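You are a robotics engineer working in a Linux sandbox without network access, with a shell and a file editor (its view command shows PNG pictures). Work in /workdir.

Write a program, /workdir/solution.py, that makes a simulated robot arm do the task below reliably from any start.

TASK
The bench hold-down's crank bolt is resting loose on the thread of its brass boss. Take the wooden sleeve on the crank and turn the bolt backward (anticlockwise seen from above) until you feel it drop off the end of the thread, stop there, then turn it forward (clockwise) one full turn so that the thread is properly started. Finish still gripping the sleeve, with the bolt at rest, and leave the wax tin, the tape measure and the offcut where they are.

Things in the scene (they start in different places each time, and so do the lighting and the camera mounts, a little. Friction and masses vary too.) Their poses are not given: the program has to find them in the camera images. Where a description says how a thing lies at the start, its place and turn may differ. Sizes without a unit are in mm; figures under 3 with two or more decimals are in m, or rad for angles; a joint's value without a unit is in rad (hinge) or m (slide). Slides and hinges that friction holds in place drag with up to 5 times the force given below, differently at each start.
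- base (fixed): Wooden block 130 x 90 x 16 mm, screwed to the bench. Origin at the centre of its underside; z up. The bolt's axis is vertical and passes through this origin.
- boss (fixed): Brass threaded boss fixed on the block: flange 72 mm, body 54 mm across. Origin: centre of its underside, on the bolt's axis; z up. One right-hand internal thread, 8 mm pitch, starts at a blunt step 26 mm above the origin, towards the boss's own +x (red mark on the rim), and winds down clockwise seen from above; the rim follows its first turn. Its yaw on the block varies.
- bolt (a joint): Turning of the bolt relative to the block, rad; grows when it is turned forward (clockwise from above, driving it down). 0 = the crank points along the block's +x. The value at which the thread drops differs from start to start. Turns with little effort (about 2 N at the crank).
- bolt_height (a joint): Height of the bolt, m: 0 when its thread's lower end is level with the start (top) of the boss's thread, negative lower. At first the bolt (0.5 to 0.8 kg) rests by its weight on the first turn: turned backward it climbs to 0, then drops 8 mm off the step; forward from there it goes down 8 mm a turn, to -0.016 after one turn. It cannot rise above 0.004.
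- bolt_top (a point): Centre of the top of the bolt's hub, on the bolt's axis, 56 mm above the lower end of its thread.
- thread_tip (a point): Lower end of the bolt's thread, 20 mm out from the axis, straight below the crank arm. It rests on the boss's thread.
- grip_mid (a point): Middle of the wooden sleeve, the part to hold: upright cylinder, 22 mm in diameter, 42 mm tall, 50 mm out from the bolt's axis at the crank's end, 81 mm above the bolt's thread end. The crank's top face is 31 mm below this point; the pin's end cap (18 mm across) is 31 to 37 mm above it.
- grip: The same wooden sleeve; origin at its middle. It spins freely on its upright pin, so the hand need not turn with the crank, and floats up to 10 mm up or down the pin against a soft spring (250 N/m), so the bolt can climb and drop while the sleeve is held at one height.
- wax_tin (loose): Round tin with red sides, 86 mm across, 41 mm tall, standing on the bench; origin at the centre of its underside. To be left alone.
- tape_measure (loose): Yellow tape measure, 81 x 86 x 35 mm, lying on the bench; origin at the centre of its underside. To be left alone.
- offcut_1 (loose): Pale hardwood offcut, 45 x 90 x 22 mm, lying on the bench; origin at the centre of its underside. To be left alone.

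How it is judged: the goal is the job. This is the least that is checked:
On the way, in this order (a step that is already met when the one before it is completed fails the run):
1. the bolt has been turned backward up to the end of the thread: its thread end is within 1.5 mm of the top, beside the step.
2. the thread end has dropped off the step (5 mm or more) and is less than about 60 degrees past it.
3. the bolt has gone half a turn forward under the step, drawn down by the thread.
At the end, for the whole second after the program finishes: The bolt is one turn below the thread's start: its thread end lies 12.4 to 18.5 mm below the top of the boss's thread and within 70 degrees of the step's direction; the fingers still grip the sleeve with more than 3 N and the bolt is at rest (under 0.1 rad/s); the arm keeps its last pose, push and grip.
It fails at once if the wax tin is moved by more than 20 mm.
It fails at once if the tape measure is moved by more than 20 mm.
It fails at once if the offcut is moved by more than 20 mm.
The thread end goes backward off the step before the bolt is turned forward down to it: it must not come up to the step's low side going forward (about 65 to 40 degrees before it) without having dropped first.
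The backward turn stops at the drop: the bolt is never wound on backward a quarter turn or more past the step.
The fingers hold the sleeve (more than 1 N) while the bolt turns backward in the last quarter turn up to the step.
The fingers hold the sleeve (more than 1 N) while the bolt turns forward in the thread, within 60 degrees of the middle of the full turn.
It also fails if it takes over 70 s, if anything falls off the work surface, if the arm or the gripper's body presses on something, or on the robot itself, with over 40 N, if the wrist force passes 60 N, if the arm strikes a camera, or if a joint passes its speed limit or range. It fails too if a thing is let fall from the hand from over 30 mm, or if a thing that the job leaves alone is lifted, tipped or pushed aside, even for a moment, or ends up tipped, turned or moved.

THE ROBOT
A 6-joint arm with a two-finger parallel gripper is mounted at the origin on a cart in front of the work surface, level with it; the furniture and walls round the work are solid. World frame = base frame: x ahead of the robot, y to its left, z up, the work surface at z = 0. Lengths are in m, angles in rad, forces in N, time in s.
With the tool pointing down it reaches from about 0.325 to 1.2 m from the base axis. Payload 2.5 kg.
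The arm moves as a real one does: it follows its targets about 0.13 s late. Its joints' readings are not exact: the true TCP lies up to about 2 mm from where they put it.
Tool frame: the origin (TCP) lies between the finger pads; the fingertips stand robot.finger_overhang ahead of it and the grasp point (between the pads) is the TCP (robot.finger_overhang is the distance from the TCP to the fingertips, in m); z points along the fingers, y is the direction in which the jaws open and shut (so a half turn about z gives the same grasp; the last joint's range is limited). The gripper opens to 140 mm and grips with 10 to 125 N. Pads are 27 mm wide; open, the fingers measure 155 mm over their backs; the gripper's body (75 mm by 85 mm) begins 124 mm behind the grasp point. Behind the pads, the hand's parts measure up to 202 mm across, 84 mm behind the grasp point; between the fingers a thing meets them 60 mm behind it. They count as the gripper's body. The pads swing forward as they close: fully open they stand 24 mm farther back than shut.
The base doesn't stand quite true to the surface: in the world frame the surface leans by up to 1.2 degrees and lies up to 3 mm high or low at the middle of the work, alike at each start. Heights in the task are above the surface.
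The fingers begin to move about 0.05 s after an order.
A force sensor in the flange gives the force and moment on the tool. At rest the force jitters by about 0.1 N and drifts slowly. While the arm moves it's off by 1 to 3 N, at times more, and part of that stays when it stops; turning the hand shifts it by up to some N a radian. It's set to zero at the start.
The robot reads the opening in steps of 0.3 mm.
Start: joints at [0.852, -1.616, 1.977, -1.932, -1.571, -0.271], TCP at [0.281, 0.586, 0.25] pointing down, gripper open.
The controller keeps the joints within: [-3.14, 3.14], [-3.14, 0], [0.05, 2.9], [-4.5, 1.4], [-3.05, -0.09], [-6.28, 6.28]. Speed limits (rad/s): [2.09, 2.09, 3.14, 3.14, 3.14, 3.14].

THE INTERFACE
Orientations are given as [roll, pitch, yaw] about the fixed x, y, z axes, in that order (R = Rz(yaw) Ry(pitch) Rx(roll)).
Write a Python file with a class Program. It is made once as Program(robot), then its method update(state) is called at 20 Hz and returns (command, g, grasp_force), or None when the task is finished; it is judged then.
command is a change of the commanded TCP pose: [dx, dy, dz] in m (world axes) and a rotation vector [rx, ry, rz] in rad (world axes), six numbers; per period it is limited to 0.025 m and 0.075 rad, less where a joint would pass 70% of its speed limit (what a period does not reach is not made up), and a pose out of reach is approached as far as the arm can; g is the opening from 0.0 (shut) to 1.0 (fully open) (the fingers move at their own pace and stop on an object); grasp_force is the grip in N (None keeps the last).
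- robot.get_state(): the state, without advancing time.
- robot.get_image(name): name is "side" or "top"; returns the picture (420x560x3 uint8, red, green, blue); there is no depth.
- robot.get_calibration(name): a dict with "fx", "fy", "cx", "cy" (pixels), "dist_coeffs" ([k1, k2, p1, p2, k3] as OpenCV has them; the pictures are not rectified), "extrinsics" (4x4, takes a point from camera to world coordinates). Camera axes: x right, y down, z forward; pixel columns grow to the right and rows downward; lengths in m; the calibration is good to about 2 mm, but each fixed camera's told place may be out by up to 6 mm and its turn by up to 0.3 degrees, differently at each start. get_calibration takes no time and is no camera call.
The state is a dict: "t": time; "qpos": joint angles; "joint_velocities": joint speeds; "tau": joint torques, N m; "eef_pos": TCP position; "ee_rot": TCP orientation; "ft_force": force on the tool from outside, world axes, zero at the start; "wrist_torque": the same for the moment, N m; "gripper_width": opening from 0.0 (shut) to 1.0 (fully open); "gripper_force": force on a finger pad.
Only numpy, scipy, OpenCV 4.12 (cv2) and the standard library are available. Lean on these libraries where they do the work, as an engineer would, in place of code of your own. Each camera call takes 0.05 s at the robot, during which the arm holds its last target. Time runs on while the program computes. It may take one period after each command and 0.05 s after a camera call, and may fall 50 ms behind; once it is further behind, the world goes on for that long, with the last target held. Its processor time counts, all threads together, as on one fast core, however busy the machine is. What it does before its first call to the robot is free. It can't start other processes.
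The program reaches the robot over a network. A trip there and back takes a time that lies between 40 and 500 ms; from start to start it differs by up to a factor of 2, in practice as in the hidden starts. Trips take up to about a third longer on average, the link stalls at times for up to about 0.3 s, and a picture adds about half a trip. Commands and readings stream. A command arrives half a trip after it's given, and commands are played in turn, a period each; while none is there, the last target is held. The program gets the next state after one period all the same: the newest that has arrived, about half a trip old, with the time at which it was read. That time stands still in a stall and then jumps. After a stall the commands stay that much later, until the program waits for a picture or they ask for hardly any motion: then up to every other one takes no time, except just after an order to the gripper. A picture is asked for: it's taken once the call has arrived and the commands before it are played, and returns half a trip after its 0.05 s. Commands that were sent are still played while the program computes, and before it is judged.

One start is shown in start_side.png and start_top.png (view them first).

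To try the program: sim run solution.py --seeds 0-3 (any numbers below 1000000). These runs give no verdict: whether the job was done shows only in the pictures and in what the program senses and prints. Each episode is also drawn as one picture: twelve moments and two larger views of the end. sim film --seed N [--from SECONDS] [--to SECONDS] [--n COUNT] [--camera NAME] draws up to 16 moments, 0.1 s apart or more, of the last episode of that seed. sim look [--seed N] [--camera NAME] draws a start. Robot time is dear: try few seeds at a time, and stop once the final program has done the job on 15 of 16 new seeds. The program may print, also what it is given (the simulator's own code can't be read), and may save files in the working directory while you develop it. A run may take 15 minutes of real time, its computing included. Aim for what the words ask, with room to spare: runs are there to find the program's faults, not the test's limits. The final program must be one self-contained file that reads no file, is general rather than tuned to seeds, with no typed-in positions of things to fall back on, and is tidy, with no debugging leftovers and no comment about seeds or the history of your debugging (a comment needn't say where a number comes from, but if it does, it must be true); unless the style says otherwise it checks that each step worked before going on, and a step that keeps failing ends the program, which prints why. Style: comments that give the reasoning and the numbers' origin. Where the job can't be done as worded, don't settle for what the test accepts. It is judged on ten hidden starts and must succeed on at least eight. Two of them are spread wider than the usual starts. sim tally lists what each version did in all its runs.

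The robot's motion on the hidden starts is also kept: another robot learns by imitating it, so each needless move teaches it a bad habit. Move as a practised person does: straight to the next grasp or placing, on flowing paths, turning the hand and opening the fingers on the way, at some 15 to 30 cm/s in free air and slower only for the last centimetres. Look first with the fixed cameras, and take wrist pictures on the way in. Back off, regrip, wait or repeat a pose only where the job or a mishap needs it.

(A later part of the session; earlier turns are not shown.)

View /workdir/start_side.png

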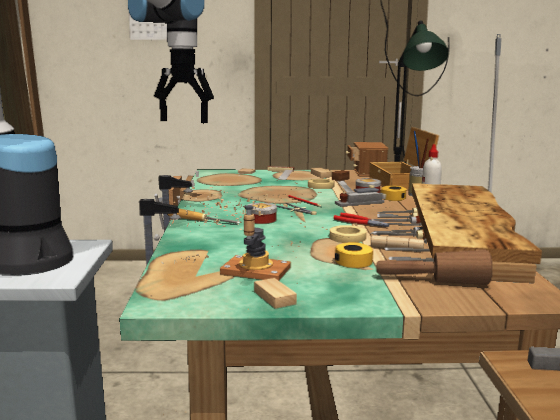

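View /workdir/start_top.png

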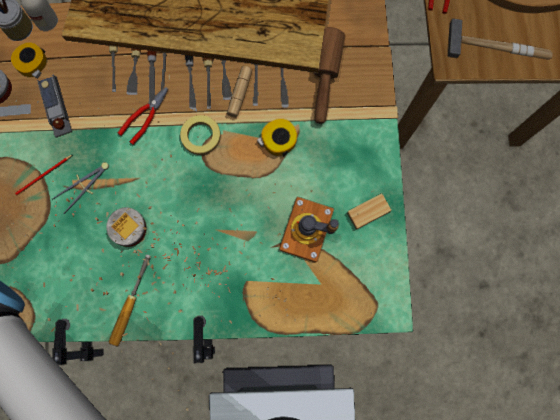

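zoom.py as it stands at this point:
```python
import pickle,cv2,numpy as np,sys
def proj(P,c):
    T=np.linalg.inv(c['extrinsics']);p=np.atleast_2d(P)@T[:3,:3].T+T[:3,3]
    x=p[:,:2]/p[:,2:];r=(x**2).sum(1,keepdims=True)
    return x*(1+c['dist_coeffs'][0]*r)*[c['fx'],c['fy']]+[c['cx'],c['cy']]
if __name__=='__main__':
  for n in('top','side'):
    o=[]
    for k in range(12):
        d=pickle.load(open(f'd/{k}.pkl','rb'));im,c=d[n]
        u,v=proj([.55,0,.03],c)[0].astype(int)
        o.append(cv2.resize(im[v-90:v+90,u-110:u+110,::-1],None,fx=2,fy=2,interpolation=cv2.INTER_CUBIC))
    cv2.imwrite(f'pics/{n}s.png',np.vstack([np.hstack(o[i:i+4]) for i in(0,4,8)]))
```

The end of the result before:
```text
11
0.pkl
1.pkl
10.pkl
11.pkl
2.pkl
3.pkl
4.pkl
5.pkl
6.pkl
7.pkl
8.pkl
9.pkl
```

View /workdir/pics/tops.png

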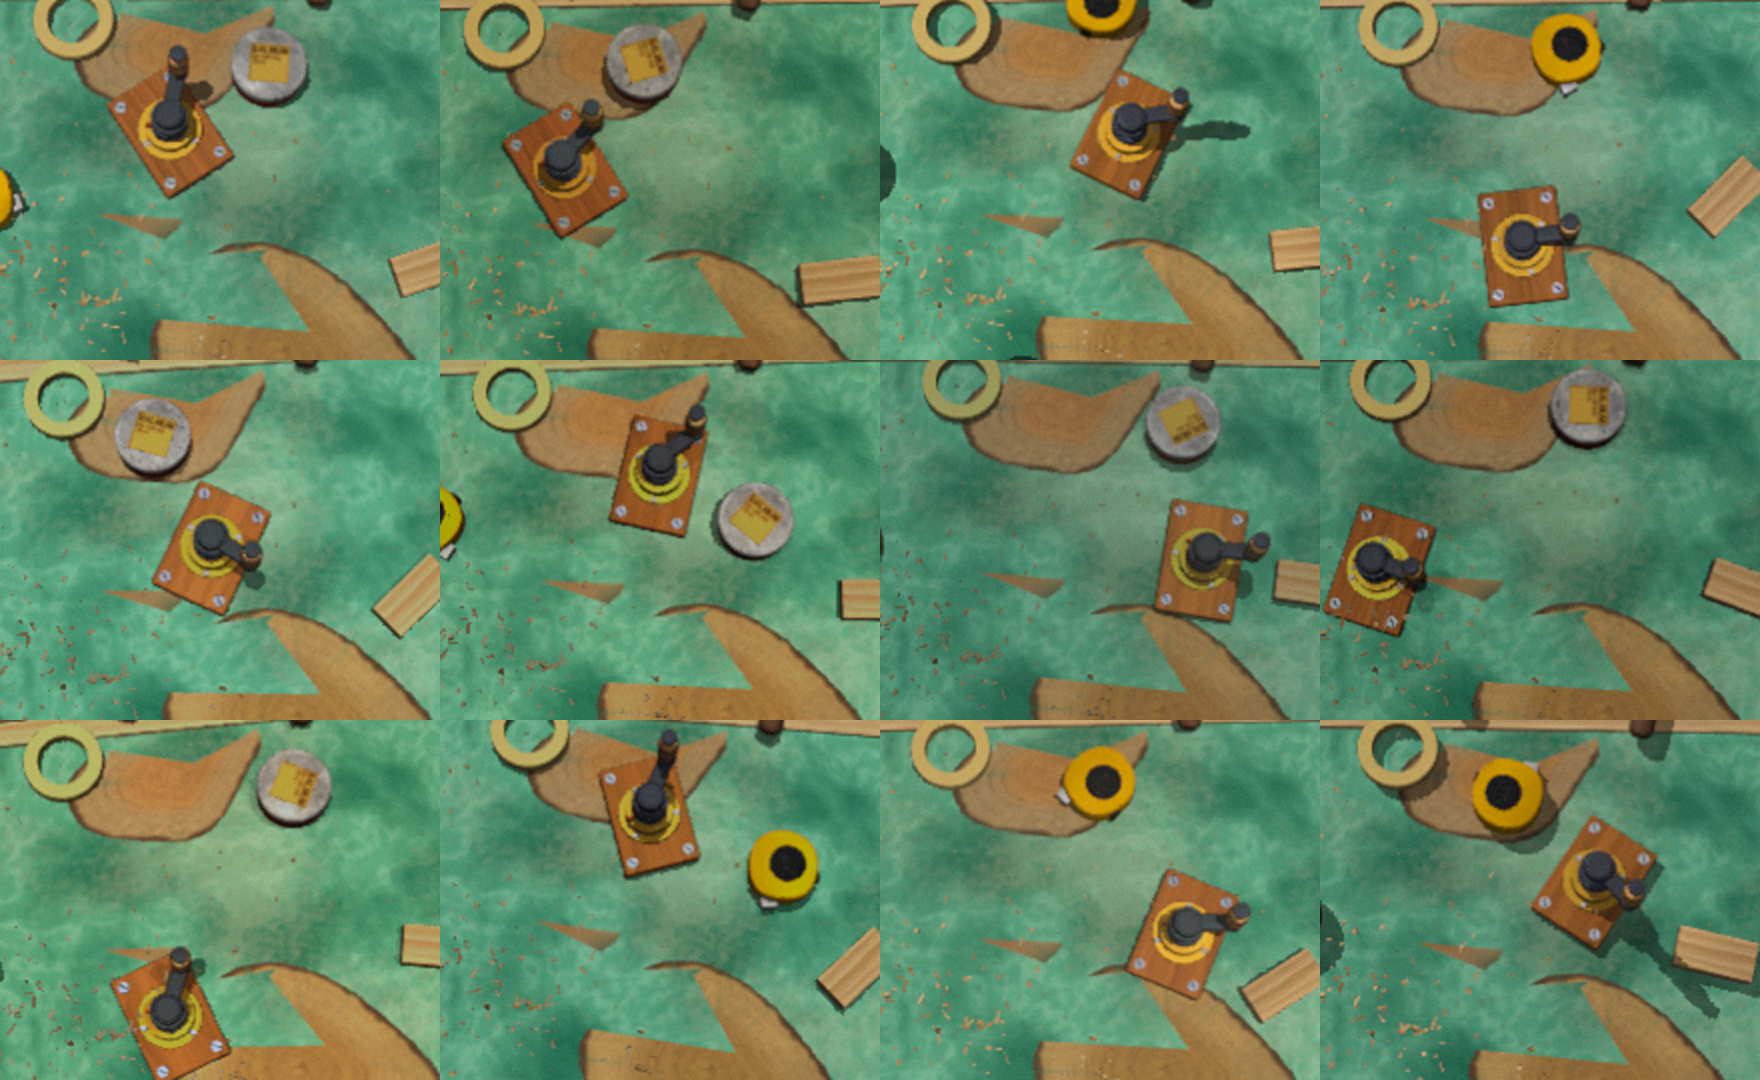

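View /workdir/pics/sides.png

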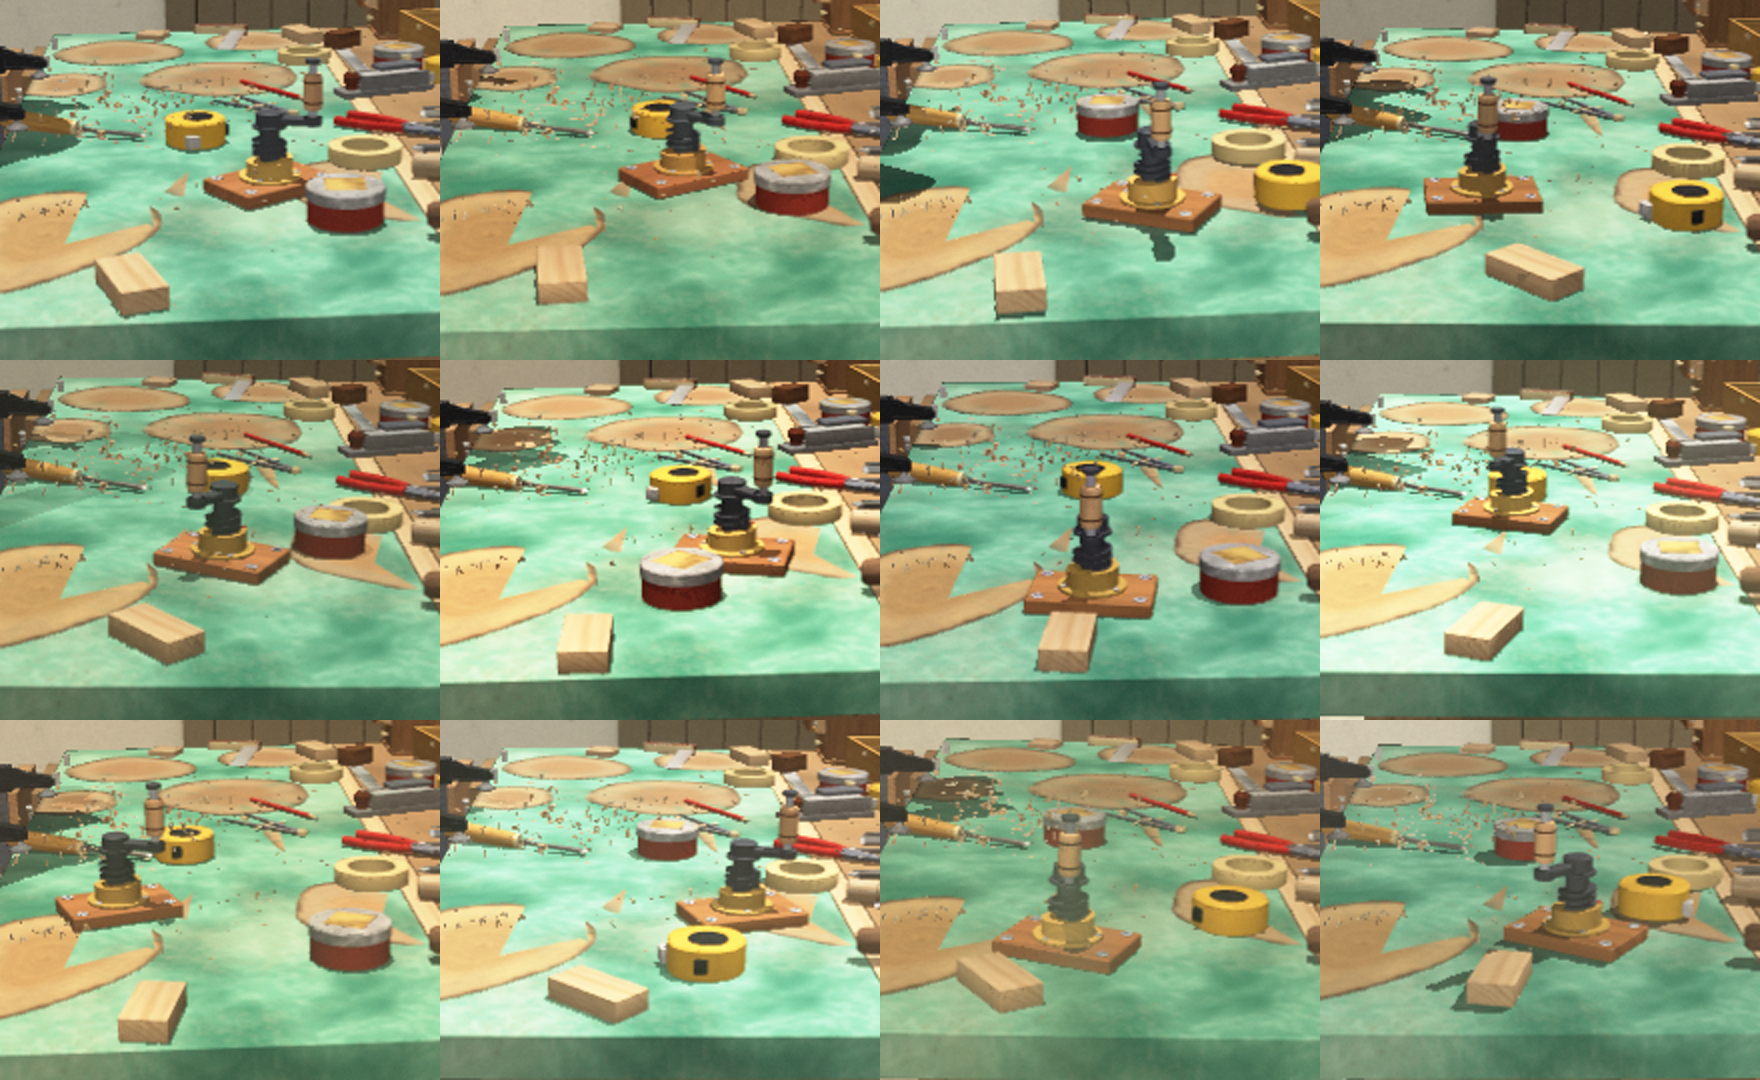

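```bash
cd /workdir; cat > z2.py <<'E'
import pickle,cv2,numpy as np
from zoom import proj
tp=[(170,125),(125,165),(250,125),(205,245),(212,185),(220,110),(327,195),(55,205),(168,295),(210,90),(305,210),(278,155)]
sp=[(270,140),(245,135),(275,165),(165,155),(222,160),(292,155),(212,190),(195,115),(118,145),(305,150),(190,185),(260,170)]
for n,pp in(('top',tp),('side',sp)):
    o=[]
    for k in (0,2,4,6,7,10):
        d=pickle.load(open(f'd/{k}.pkl','rb'));im,c=d[n]
        u,v=proj([.55,0,.03],c)[0].astype(int)
        u+=pp[k][0]//2-110;v+=pp[k][1]//2-90
        o.append(cv2.resize(im[v-45:v+35,u-40:u+40,::-1],None,fx=7,fy=7,interpolation=cv2.INTER_CUBIC))
    cv2.imwrite(f'pics/{n}s.png',np.vstack([np.hstack(o[i:i+3]) for i in(0,3)]))
E
python3 z2.py
```

View /workdir/pics/tops.png

View /workdir/pics/sides.png

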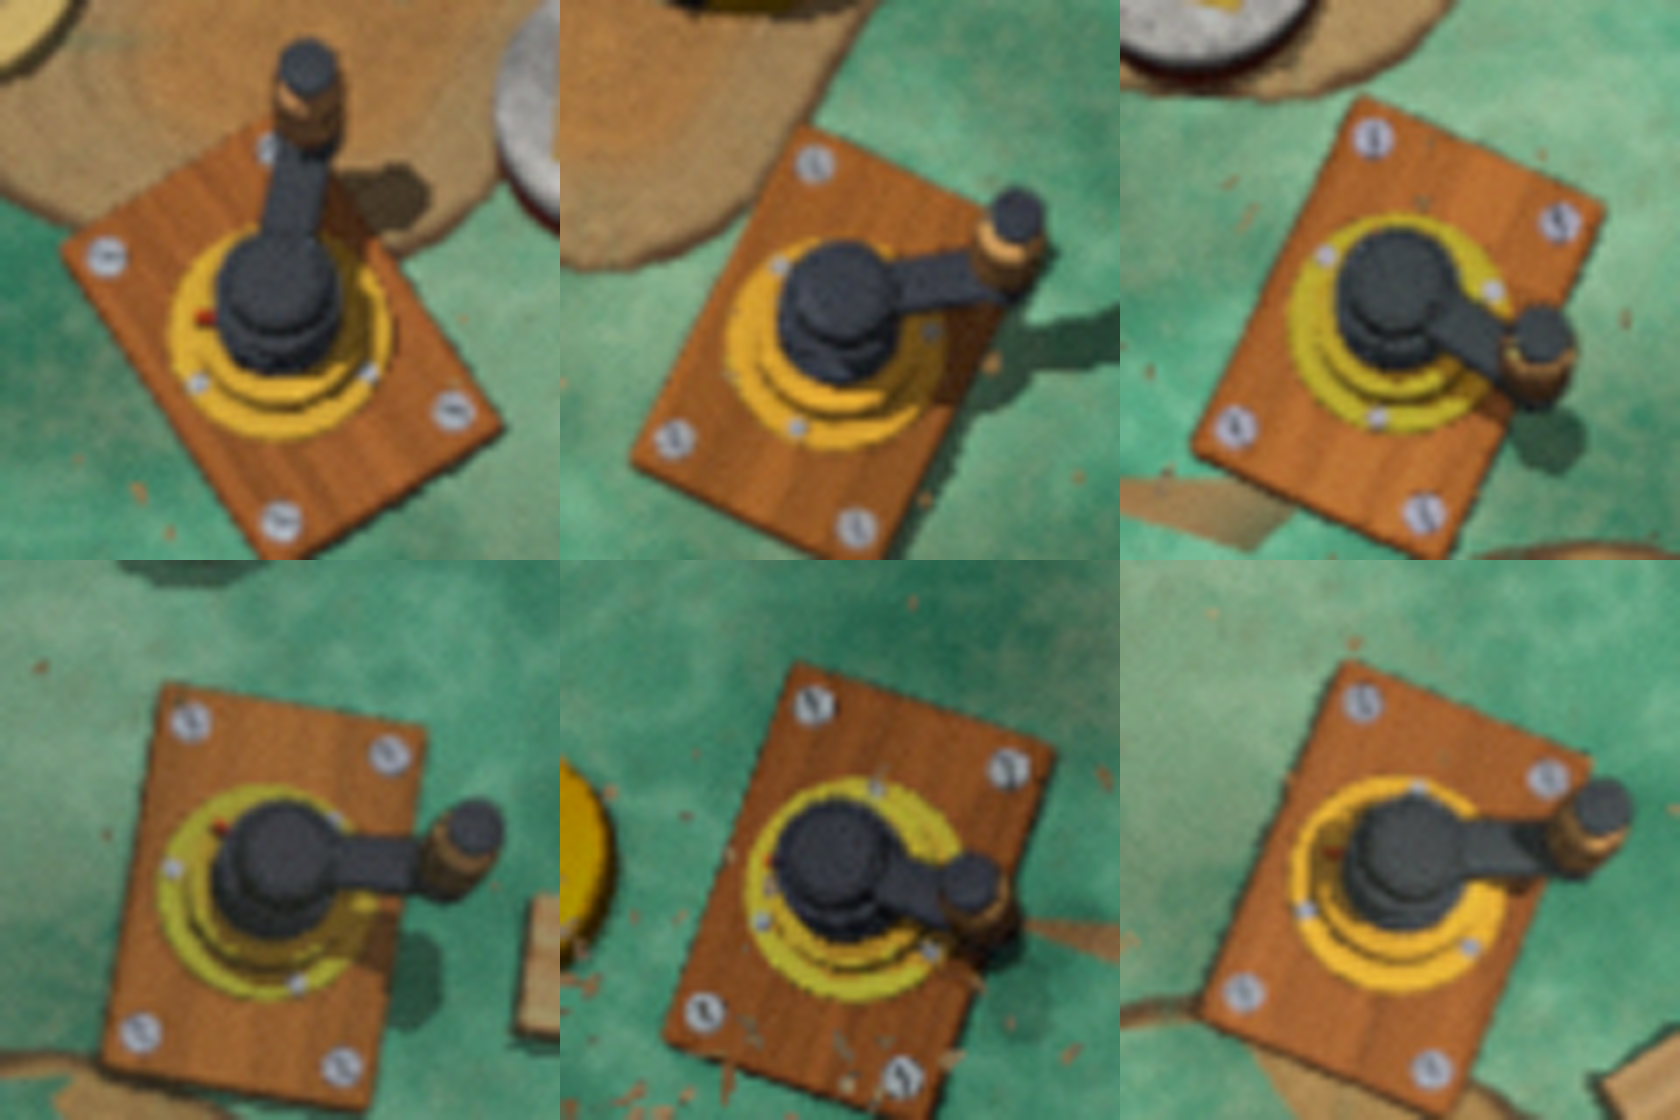

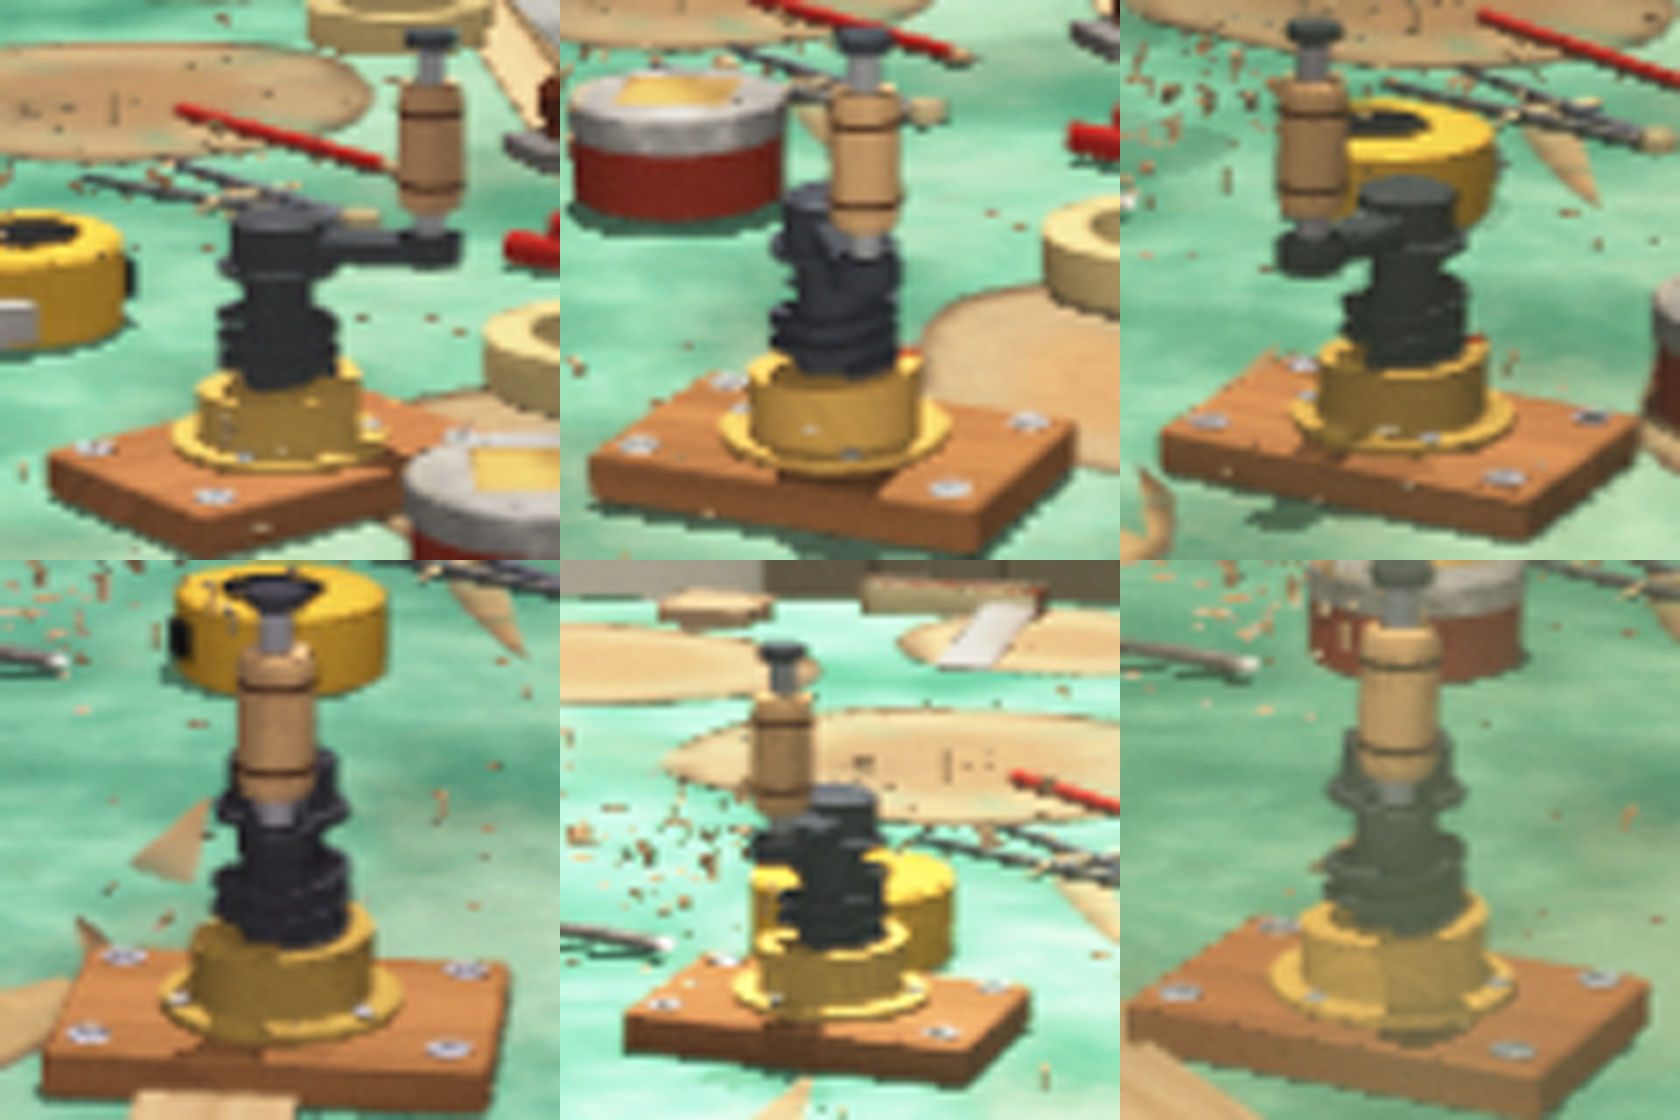

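```bash
cd /workdir; cat > vis.py <<'E'
import cv2
import numpy as np
from scipy.optimize import minimize
from scipy.spatial.transform import Rotation

# ---- The mechanism, from the task description (m) ----
CRANK = 0.050                    # bolt axis to sleeve axis
PITCH = 0.008
BLOCK_TOP = 0.016
STEP_TOP = BLOCK_TOP + 0.026
REST = STEP_TOP - PITCH / 2      # thread end at the start, good to half a pitch
SLEEVE_MID = 0.081               # above the thread end
SLEEVE_WIDTH = 0.022


def radial(angle):
    return np.array([np.cos(angle), np.sin(angle)])


class Camera:
    """One picture and its calibration."""

    def __init__(self, image, calibration):
        self.image = image.astype(np.float32)
        self.focal = np.array([calibration["fx"], calibration["fy"]])
        self.centre = np.array([calibration["cx"], calibration["cy"]])
        self.dist = np.asarray(calibration["dist_coeffs"], float)
        self.pose = np.asarray(calibration["extrinsics"], float)

    def project(self, points):
        """Pixels of world points (cv2.projectPoints is too slow for whole grids)."""
        p = (np.asarray(points) - self.pose[:3, 3]) @ self.pose[:3, :3]
        x, y = p[..., 0] / p[..., 2], p[..., 1] / p[..., 2]
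        k1, k2, p1, p2, k3 = self.dist
        r2 = x * x + y * y
        gain = 1 + r2 * (k1 + r2 * (k2 + r2 * k3))
        u = x * gain + 2 * p1 * x * y + p2 * (r2 + 2 * x * x)
        v = y * gain + 2 * p2 * x * y + p1 * (r2 + 2 * y * y)
        return np.stack([u, v], -1) * self.focal + self.centre

    def sample(self, plane, xy, z):
        """Values of an image-sized array at a 2-D grid of world points at height z."""
        uv = self.project(np.dstack([xy, np.full(xy.shape[:2], z)])).astype(np.float32)
        return cv2.remap(plane, uv, None, cv2.INTER_LINEAR)


def ramp(value, zero, one):
    return np.clip((value - zero) / (one - zero), 0, 1).astype(np.float32)


def materials(image):
    """Soft masks of the dark steel, the brass and the block's red-brown wood.

    The limits were read off sample pictures and are loose, as the lighting varies.
    """
    hue, sat, val = cv2.split(cv2.cvtColor(image, cv2.COLOR_RGB2HSV))
    steel = ramp(val, 135, 95) * ramp(sat * val, 34, 18)
    brass = ramp(hue, 30, 37) * ramp(hue, 80, 68) * ramp(sat, 0.35, 0.55)
    wood = ramp(hue, 5, 12) * ramp(hue, 38, 30) * ramp(sat, 0.35, 0.55)
    return steel, brass, wood


def bolt_parts(centre, angle):
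    """Vertices of the bolt's convex parts: (steel body, sleeve and pin, cap).

    Sizes that the description doesn't give were measured in the pictures.
    """
    ring = radial(np.linspace(0, 2 * np.pi, 20, endpoint=False)).T
    along, across = radial(angle), radial(angle + np.pi / 2)
    pin = centre + CRANK * along

    def prism(outline, low, high):
        return np.vstack([np.c_[outline, np.full(len(outline), REST + z)] for z in (low, high)])

    arm = np.array([end + side * across for end in (centre, pin) for side in (-0.008, 0.008)])
    body = [prism(centre + 0.020 * ring, 0.002, 0.024), prism(centre + 0.013 * ring, 0.024, 0.038),
            prism(centre + 0.019 * ring, 0.037, 0.041), prism(centre + 0.0165 * ring, 0.041, 0.056),
            prism(arm, 0.040, 0.050), prism(pin + 0.010 * ring, 0.039, 0.050)]
    return body, prism(pin + 0.011 * ring, 0.060, 0.102), prism(pin + 0.009 * ring, 0.112, 0.118)


def silhouette(camera, centre, angle, corner, size, zoom):
    """The bolt's visible steel, drawn in a square window of the picture, enlarged."""
    body, sleeve, cap = bolt_parts(centre, angle)
    canvas = np.zeros((size * zoom, size * zoom), np.uint8)
    for part, shade in [(p, 255) for p in body] + [(sleeve, 0), (cap, 255)]:
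        uv = (camera.project(part) - corner + 0.5) * zoom - 0.5
        hull = cv2.convexHull(np.round(uv * 16).astype(np.int32))
        cv2.fillConvexPoly(canvas, hull, shade, cv2.LINE_AA, 4)
    return canvas.astype(np.float32) / 255


def search_bolt(top):
    """Rough axis and crank angle: a dark hub in a brass ring on wood, with a crank."""
    steel, brass, wood = materials(top.image)
    cell = 0.003
    # Everything ahead of the robot that the arm can reach with the tool down.
    grid = np.dstack(np.meshgrid(np.arange(0.28, 1.0, cell), np.arange(-0.55, 0.55, cell)))
    span = np.hypot(*np.mgrid[-16:17, -16:17]) * cell

    def share(mask, z, inner, outer):
        kernel = ((span >= inner) & (span <= outer)).astype(np.float32)
        return cv2.filter2D(top.sample(mask, grid, z), -1, kernel / kernel.sum()).clip(0)

    score = (share(steel, REST + 0.040, 0, 0.018) * share(brass, BLOCK_TOP + 0.004, 0.026, 0.035)
             * share(wood, BLOCK_TOP, 0.038, 0.045))
    angles = np.radians(np.arange(0, 360, 4))
    rays = radial(angles).T[:, None]
    disc = 0.006 * radial(np.arange(8) * np.pi / 4).T
    found = []
    # The tape measure is a dark disc in a yellow ring too, but it has no crank.
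    for _ in range(4):
        peak = np.unravel_index(score.argmax(), score.shape)
        centre = grid[peak]
        arm = top.sample(steel, centre + rays * np.linspace(0.022, 0.036, 6)[:, None], REST + 0.050)
        cap = top.sample(steel, centre + CRANK * rays + disc, REST + 0.118)
        crank = (arm.mean(1) + 0.3) * (cap.mean(1) + 0.1)
        found.append((score[peak] * crank.max(), centre, angles[crank.argmax()]))
        score[np.linalg.norm(grid - centre, axis=2) < 0.04] = 0
    found.sort(key=lambda f: -f[0])
    if DBG: print([round(float(f[0]),3) for f in found],end=' ')
    return found[0]


def fit_bolt(top, centre, angle):
    """Refine axis and crank angle by laying the silhouette over the top picture."""
    size, zoom = 100, 3
    middle = top.project([*centre, REST + 0.056])
    corner = np.round(middle - size / 2)
    window = cv2.getRectSubPix(top.image, (size, size), tuple(corner + (size - 1) / 2))
    window = cv2.resize(window, None, fx=zoom, fy=zoom, interpolation=cv2.INTER_LINEAR)
    # Steel is judged against the hub's own colour, so a tinted light does no harm.
    hub = np.median(window[silhouette(top, centre, angle, corner, size, zoom) > 0.5], axis=0)
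    difference = window - hub
    grey = difference.mean(2)
    tint = np.linalg.norm(difference - grey[..., None], axis=2)
    steel = ramp(tint, 30, 10) * ramp(grey, 60, 25)

    def pose(p):
        return centre + 0.001 * p[:2], angle + 0.001 * p[2] / CRANK

    def cost(p):
        return -np.vdot(silhouette(top, *pose(p), corner, size, zoom), 2 * steel - 1)

    best = minimize(cost, np.zeros(3), method="Nelder-Mead",
                    options=dict(initial_simplex=np.vstack([np.zeros(3), 2 * np.eye(3)]),
                                 xatol=0.1, fatol=2, maxfev=90))
    centre, angle = pose(best.x)
    model = silhouette(top, centre, angle, corner, size, zoom)
    if DBG: DBG.append((window,steel,model))
    return centre, angle, np.vdot(model, steel) / model.sum()


def side_offset(side, centre, angle):
    """How far (world xy) the side camera sees the bolt from where it's expected, and the match."""
    size, zoom, reach = 96, 3, 11     # 11 px is 25 mm, both cameras' worst errors together
    point = np.array([*centre, REST + 0.056])
    corner = np.round(side.project(point) - size / 2)
    model = silhouette(side, centre, angle, corner, size, zoom)
    window = cv2.getRectSubPix(side.image.max(2), (size + 2 * reach,) * 2, tuple(corner + (size - 1) / 2))
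    window = cv2.resize(window, None, fx=zoom, fy=zoom, interpolation=cv2.INTER_LINEAR)
    # The bolt is the darkest thing there; clipping keeps bright clutter from counting.
    darkest = np.percentile(window, 2)
    dark = ramp(window, darkest + 80, darkest + 25)
    near = cv2.dilate(model, np.ones((6 * zoom + 1,) * 2, np.uint8))
    match = np.nan_to_num(cv2.matchTemplate(dark, model, cv2.TM_CCOEFF_NORMED, mask=near), posinf=0)
    _, quality, _, (column, row) = cv2.minMaxLoc(match)
    right = side.pose[:3, 0]
    scale = side.project(point + 0.001 * right)[0] - side.project(point)[0]
    if DBG: print('dz %.1f'%(-(row/zoom-reach)/scale),end=' '); DBG.append((window[row:row+size*zoom,column:column+size*zoom],dark[row:row+size*zoom,column:column+size*zoom],model))
    return right[:2] * 0.001 * (column / zoom - reach) / scale, quality
DBG=[]
E
cat > tv.py <<'E'
import vis,pickle,time,numpy as np,cv2
from vis import *
o=[]
for k in range(12):
    vis.DBG[:]=[0]
    d=pickle.load(open(f'd/{k}.pkl','rb'));t=time.process_time()
    top,side=Camera(*d['top']),Camera(*d['side'])
    s,c,a=search_bolt(top);c2,a2,q=fit_bolt(top,c,a);off,q2=side_offset(side,c2,a2)
    print(k,c2.round(4),round(np.degrees(a2),1),((c2-c)*1e3).round(1),round(np.degrees(a2-a),1),'q %.2f %.2f'%(q,q2),(off*1e3).round(1),'cpu %.2f'%(time.process_time()-t),d['state']['t'])
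    r=[]
    for w,m,mod in vis.DBG[1:]:
        if w.ndim==2:w=np.dstack([w]*3)
        w=np.ascontiguousarray(w[...,::-1].astype(np.uint8))
        cv2.drawContours(w,cv2.findContours((mod>.5).astype(np.uint8),cv2.RETR_LIST,1)[0],-1,(0,0,255))
        r+=[cv2.resize(w,(300,300))]
    r.insert(1,cv2.cvtColor((vis.DBG[1][1]*255).astype(np.uint8),8))
    o.append(np.hstack(r))
cv2.imwrite('pics/fit.png',np.vstack([np.hstack(o[i:i+2]) for i in range(0,12,2)]))
E
python3 tv.py
```

View /workdir/pics/fit.png

```text
[0.934, 0.154, 0.095, 0.093] dz 3.1 0 [0.6149 0.056 ] 347.5 [1.9 0. ] -0.5 q 0.89 0.85 [-6.9  0.3] cpu 0.39 0.2667
[0.743, 0.159, 0.088, 0.065] dz -1.6 1 [0.5712 0.1064] 314.9 [ 0.2 -0.6] 2.9 q 0.88 0.83 [ 7.9 -0.3] cpu 0.33 0.2667
[0.561, 0.192, 0.106, 0.035] dz 4.3 2 [ 0.609  -0.0349] 276.5 [ 2.  -3.9] 0.5 q 0.85 0.82 [-5.7  0.2] cpu 0.32 0.3833
[0.976, 0.113, 0.067, 0.032] dz -3.7 3 [0.4796 0.0209] 277.3 [-1.4 -2.1] 1.3 q 0.89 0.71 [ 4.5 -0.2] cpu 0.35 0.275
[0.859, 0.213, 0.123, 0.105] dz 0.7 4 [0.5463 0.0111] 233.1 [-0.7  0.1] 1.1 q 0.87 0.82 [ 4.4 -0.2] cpu 0.30 0.3917
[0.843, 0.149, 0.148, 0.12] dz 7.4 5 [ 0.6336 -0.0022] 305.3 [ 2.6 -1.2] 1.3 q 0.88 0.77 [-3.7  0.1] cpu 0.29 0.525
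[0.812, 0.132, 0.055, 0.012] dz 2.7 6 [ 0.5333 -0.1166] 267.0 [-1.7 -1.6] 3.0 q 0.91 0.83 [ 2.  -0.1] cpu 0.29 0.3917
[0.816, 0.167, 0.16, 0.112] dz 3.4 7 [0.5227 0.1805] 247.0 [-3.3 -1.5] 7.0 q 0.91 0.74 [-7.5  0.3] cpu 0.30 0.2917
[1.016, 0.223, 0.115, 0.103] dz -1.5 8 [0.4304 0.0691] 335.8 [ 0.4 -1.9] 3.8 q 0.90 0.84 [ 2.3 -0.1] cpu 0.31 0.3667
[0.824, 0.188, 0.075, 0.075] dz 3.8 9 [0.6574 0.0219] 341.5 [-0.6 -1.1] 1.5 q 0.88 0.80 [-14.4   0.5] cpu 0.29 0.4417
[0.912, 0.096, 0.057, 0.037] dz 3.3 10 [ 0.5133 -0.0944] 269.6 [-0.7 -0.4] 1.6 q 0.87 0.77 [-1.3  0. ] cpu 0.33 0.4417
[0.701, 0.143, 0.039, 0.027] dz 4.2 11 [ 0.5768 -0.0604] 225.4 [-3.2  0.6] 5.4 q 0.87 0.87 [ 7.7 -0.3] cpu 0.30 0.2917
```

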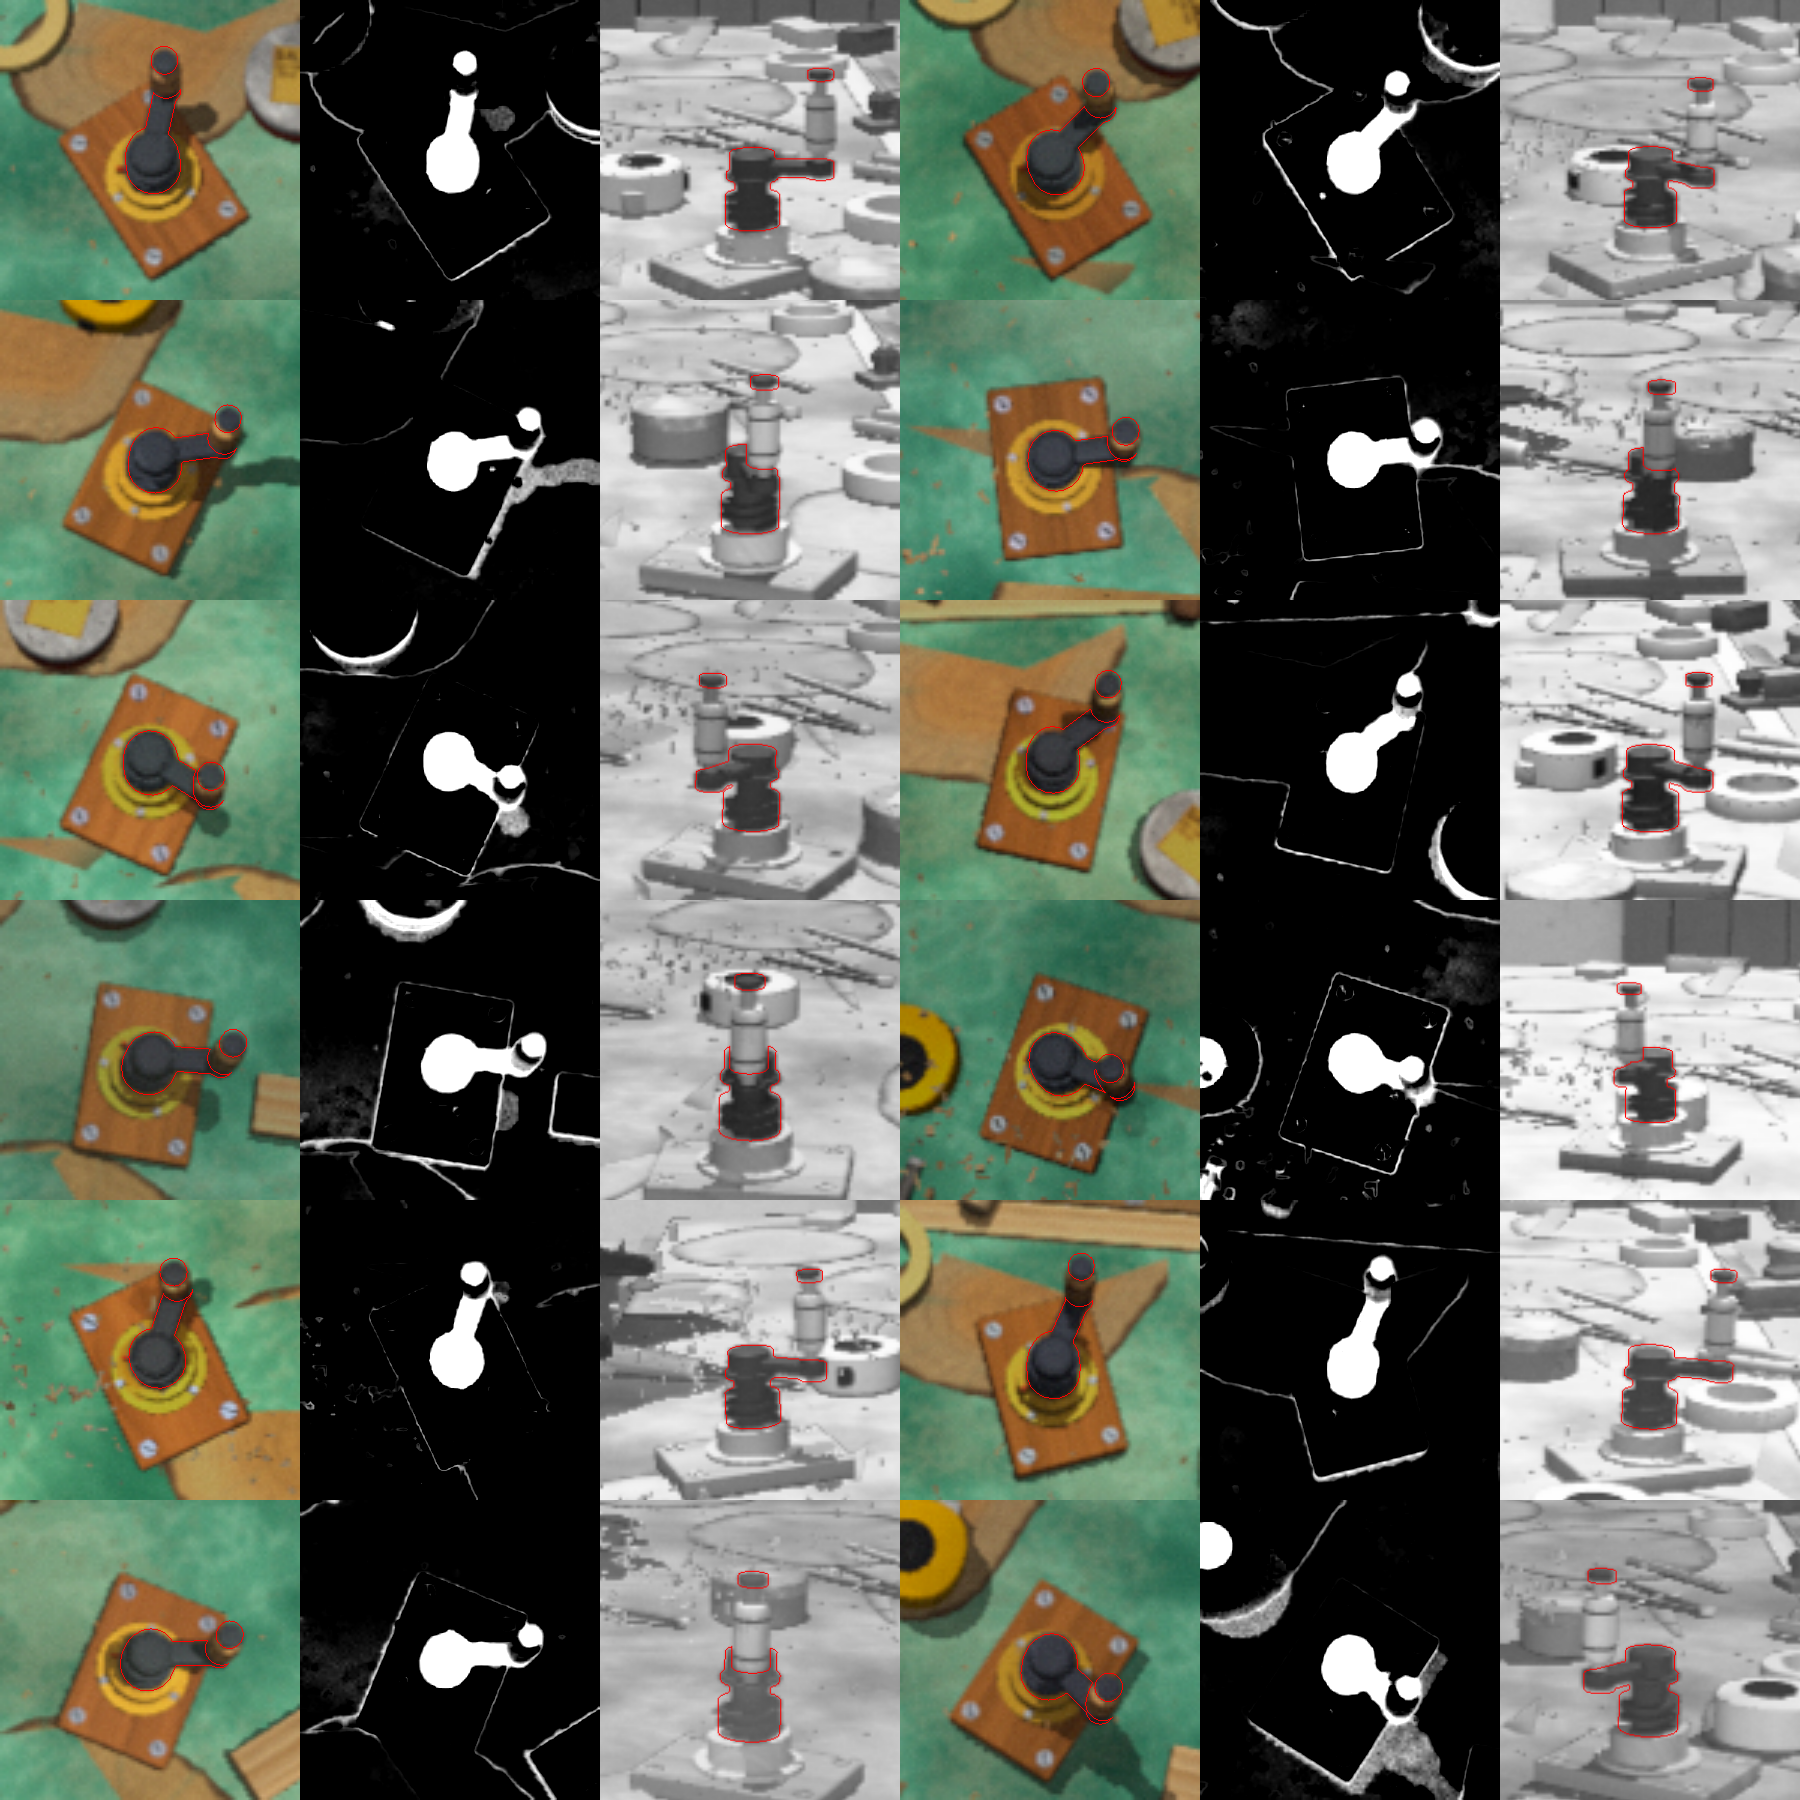

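```bash
cd /workdir; python3 - <<'E'
s=open('vis.py').read()
a=s.index('def silhouette');b=s.index('def search_bolt')
s=s[:a]+'''def finger_parts(state, overhang):
    """The two pads of the open gripper, as (vertices, shade)."""
    tip = overhang - 0.024            # open, the pads stand 24 mm back
    turn = Rotation.from_euler("xyz", state["ee_rot"])
    return [(state["eef_pos"] + turn.apply(list(product(
        (-0.0135, 0.0135), (0.070 * side, 0.0775 * side), (tip - 0.045, tip)))), 255) for side in (-1, 1)]


def silhouette(camera, parts, corner, size):
    """Draw convex parts, in order, in an enlarged square window of the picture."""
    canvas = np.zeros((size * ZOOM, size * ZOOM), np.uint8)
    for vertices, shade in parts:
        uv = (camera.project(vertices) - corner + 0.5) * ZOOM - 0.5
        hull = cv2.convexHull(np.round(uv * 16).astype(np.int32))
        cv2.fillConvexPoly(canvas, hull, shade, cv2.LINE_AA, 4)
    return canvas.astype(np.float32) / 255


def enlarged(image, corner, size):
    window = cv2.getRectSubPix(image, (size, size), tuple(corner + (size - 1) / 2))
    return cv2.resize(window, None, fx=ZOOM, fy=ZOOM, interpolation=cv2.INTER_LINEAR)


'''+s[b:]
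s=s.replace('import cv2\n','from itertools import product\n\nimport cv2\n',1).replace('SLEEVE_WIDTH = 0.022\n','SLEEVE_WIDTH = 0.022\n\nZOOM = 3                         # pictures are compared with the models at a third of a pixel\n')
s=s.replace('''"""Vertices of the bolt's convex parts: (steel body, sleeve and pin, cap).
''','''"""The bolt's convex parts, as (vertices, shade): steel is 255, the sleeve hides it.
''')
s=s.replace('''    return body, prism(pin + 0.011 * ring, 0.060, 0.102), prism(pin + 0.009 * ring, 0.112, 0.118)
''','''    sleeve, cap = prism(pin + 0.011 * ring, 0.060, 0.102), prism(pin + 0.009 * ring, 0.112, 0.118)
    return [(part, 255) for part in body] + [(sleeve, 0), (cap, 255)]
''')
a=s.index('def fit_bolt')
s=s[:a]+'''def fit_bolt(top, centre, angle):
    """Refine axis and crank angle by laying the silhouette over the top picture."""
    size = 100
    corner = np.round(top.project([*centre, REST + 0.056]) - size / 2)
    window = enlarged(top.image, corner, size)

    def pose(p):
        return centre + 0.001 * p[:2], angle + 0.001 * p[2] / CRANK

    def model(p):
        return silhouette(top, bolt_parts(*pose(p)), corner, size)

    # Steel is judged against the bolt's own colour, so a tinted light does no harm.
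    difference = window - np.median(window[model(np.zeros(3)) > 0.5], axis=0)
    grey = difference.mean(2)
    tint = np.linalg.norm(difference - grey[..., None], axis=2)
    steel = ramp(tint, 30, 10) * ramp(grey, 60, 25)
    vote = 2 * steel - 1
    best = minimize(lambda p: -np.vdot(model(p), vote), np.zeros(3), method="Nelder-Mead",
                    options=dict(initial_simplex=np.vstack([np.zeros(3), 2 * np.eye(3)]),
                                 xatol=0.1, fatol=2, maxfev=90)).x
    return *pose(best), np.average(steel, weights=model(best))


def side_offset(side, parts):
    """How far the side camera sees dark parts from their expected place (world, m), and the match."""
    size, reach = 96, 12              # 12 px is 27 mm, both cameras' worst errors together
    point = np.vstack([vertices for vertices, _ in parts]).mean(0)
    corner = np.round(side.project(point) - size / 2)
    model = silhouette(side, parts, corner, size)
    window = enlarged(side.image.max(2), corner - reach, size + 2 * reach)
    # They are the darkest thing there; clipping keeps bright clutter from counting.
    darkest = np.percentile(window, 2)
    dark = ramp(window, darkest + 80, darkest + 25)
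    near = cv2.dilate(model, np.ones((6 * ZOOM + 1,) * 2, np.uint8))
    match = cv2.matchTemplate(dark, model, cv2.TM_CCOEFF_NORMED, mask=near)
    match[~(np.abs(match) <= 1)] = 0  # blank patches divide by zero
    _, quality, _, place = cv2.minMaxLoc(match)
    depth = (point - side.pose[:3, 3]) @ side.pose[:3, 2]
    if DBG: column,row=place;DBG.append((window[row:row+size*ZOOM,column:column+size*ZOOM],0,model))
    return side.pose[:3, :2] @ ((np.array(place) / ZOOM - reach) * depth / side.focal), quality
DBG=[]
'''
open('vis.py','w').write(s)
E
cat > tv.py <<'E'
import vis,pickle,time,numpy as np,cv2
from vis import *
o=[]
for k in range(12):
    vis.DBG[:]=[]
    d=pickle.load(open(f'd/{k}.pkl','rb'));t=time.process_time()
    top,side=Camera(*d['top']),Camera(*d['side'])
    s,c,a=search_bolt(top);c2,a2,q=fit_bolt(top,c,a);vis.DBG[:]=[0];off,q2=side_offset(side,bolt_parts(c2,a2))
    g,q3=side_offset(side,finger_parts(d['state'],.019))
    print(k,'q %.2f %.2f %.2f'%(q,q2,q3),(off*1e3).round(1),(g*1e3).round(1),((off-.8*g)*1e3).round(1),'cpu %.2f'%(time.process_time()-t))
    for w,m,mod in vis.DBG[2:]:
        w=np.ascontiguousarray(np.dstack([w]*3).astype(np.uint8))
        cv2.drawContours(w,cv2.findContours((mod>.5).astype(np.uint8),cv2.RETR_LIST,1)[0],-1,(0,0,255))
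        o+=[cv2.resize(w,(400,400))]
cv2.imwrite('pics/fit.png',np.vstack([np.hstack(o[i:i+4]) for i in range(0,12,4)]))
E
python3 tv.py
```

View /workdir/pics/fit.png

```text
0 q 0.89 0.85 0.81 [-6.8  1.   3.1] [36.6 -2.3 -2.6] [-36.1   2.8   5.1] cpu 0.44
1 q 0.88 0.83 0.70 [ 7.8 -0.7 -1.5] [ 7.1 -0.8 -2. ] [ 2.1 -0.1  0.1] cpu 0.39
2 q 0.85 0.82 0.90 [-5.5  1.2  4.2] [-35.9   0.3  -4.6] [23.2  1.   7.9] cpu 0.40
3 q 0.89 0.70 0.75 [ 4.5 -1.1 -3.4] [ 6.3 -2.4 -7.7] [-0.6  0.7  2.7] cpu 0.42
4 q 0.87 0.82 0.72 [ 4.3 -0.   0.8] [-2.1  0.8  2.9] [ 6.  -0.7 -1.5] cpu 0.37
5 q 0.88 0.77 0.76 [-3.5  1.8  7.1] [-5.   1.8  7.1] [0.5 0.3 1.4] cpu 0.37
6 q 0.91 0.83 0.76 [2.  0.6 2.6] [ 6.1 -0.   1.1] [-2.9  0.6  1.7] cpu 0.37
7 q 0.91 0.74 0.84 [-7.5  1.   3. ] [ 28.2  -5.1 -17.3] [-30.1   5.1  16.9] cpu 0.39
8 q 0.90 0.84 0.87 [ 2.2 -0.5 -1.5] [-33.8  -2.6 -15.2] [29.3  1.6 10.7] cpu 0.37
9 q 0.88 0.80 0.69 [-14.4   1.4   3.3] [-5.2  1.4  4.9] [-10.2   0.3  -0.6] cpu 0.37
10 q 0.87 0.77 0.76 [-1.4  0.8  3.1] [-1.2  1.9  7.8] [-0.4 -0.7 -3.1] cpu 0.38
11 q 0.87 0.87 0.73 [7.5 0.6 4.2] [-3.2  1.5  5.9] [10.1 -0.5 -0.5] cpu 0.38
```

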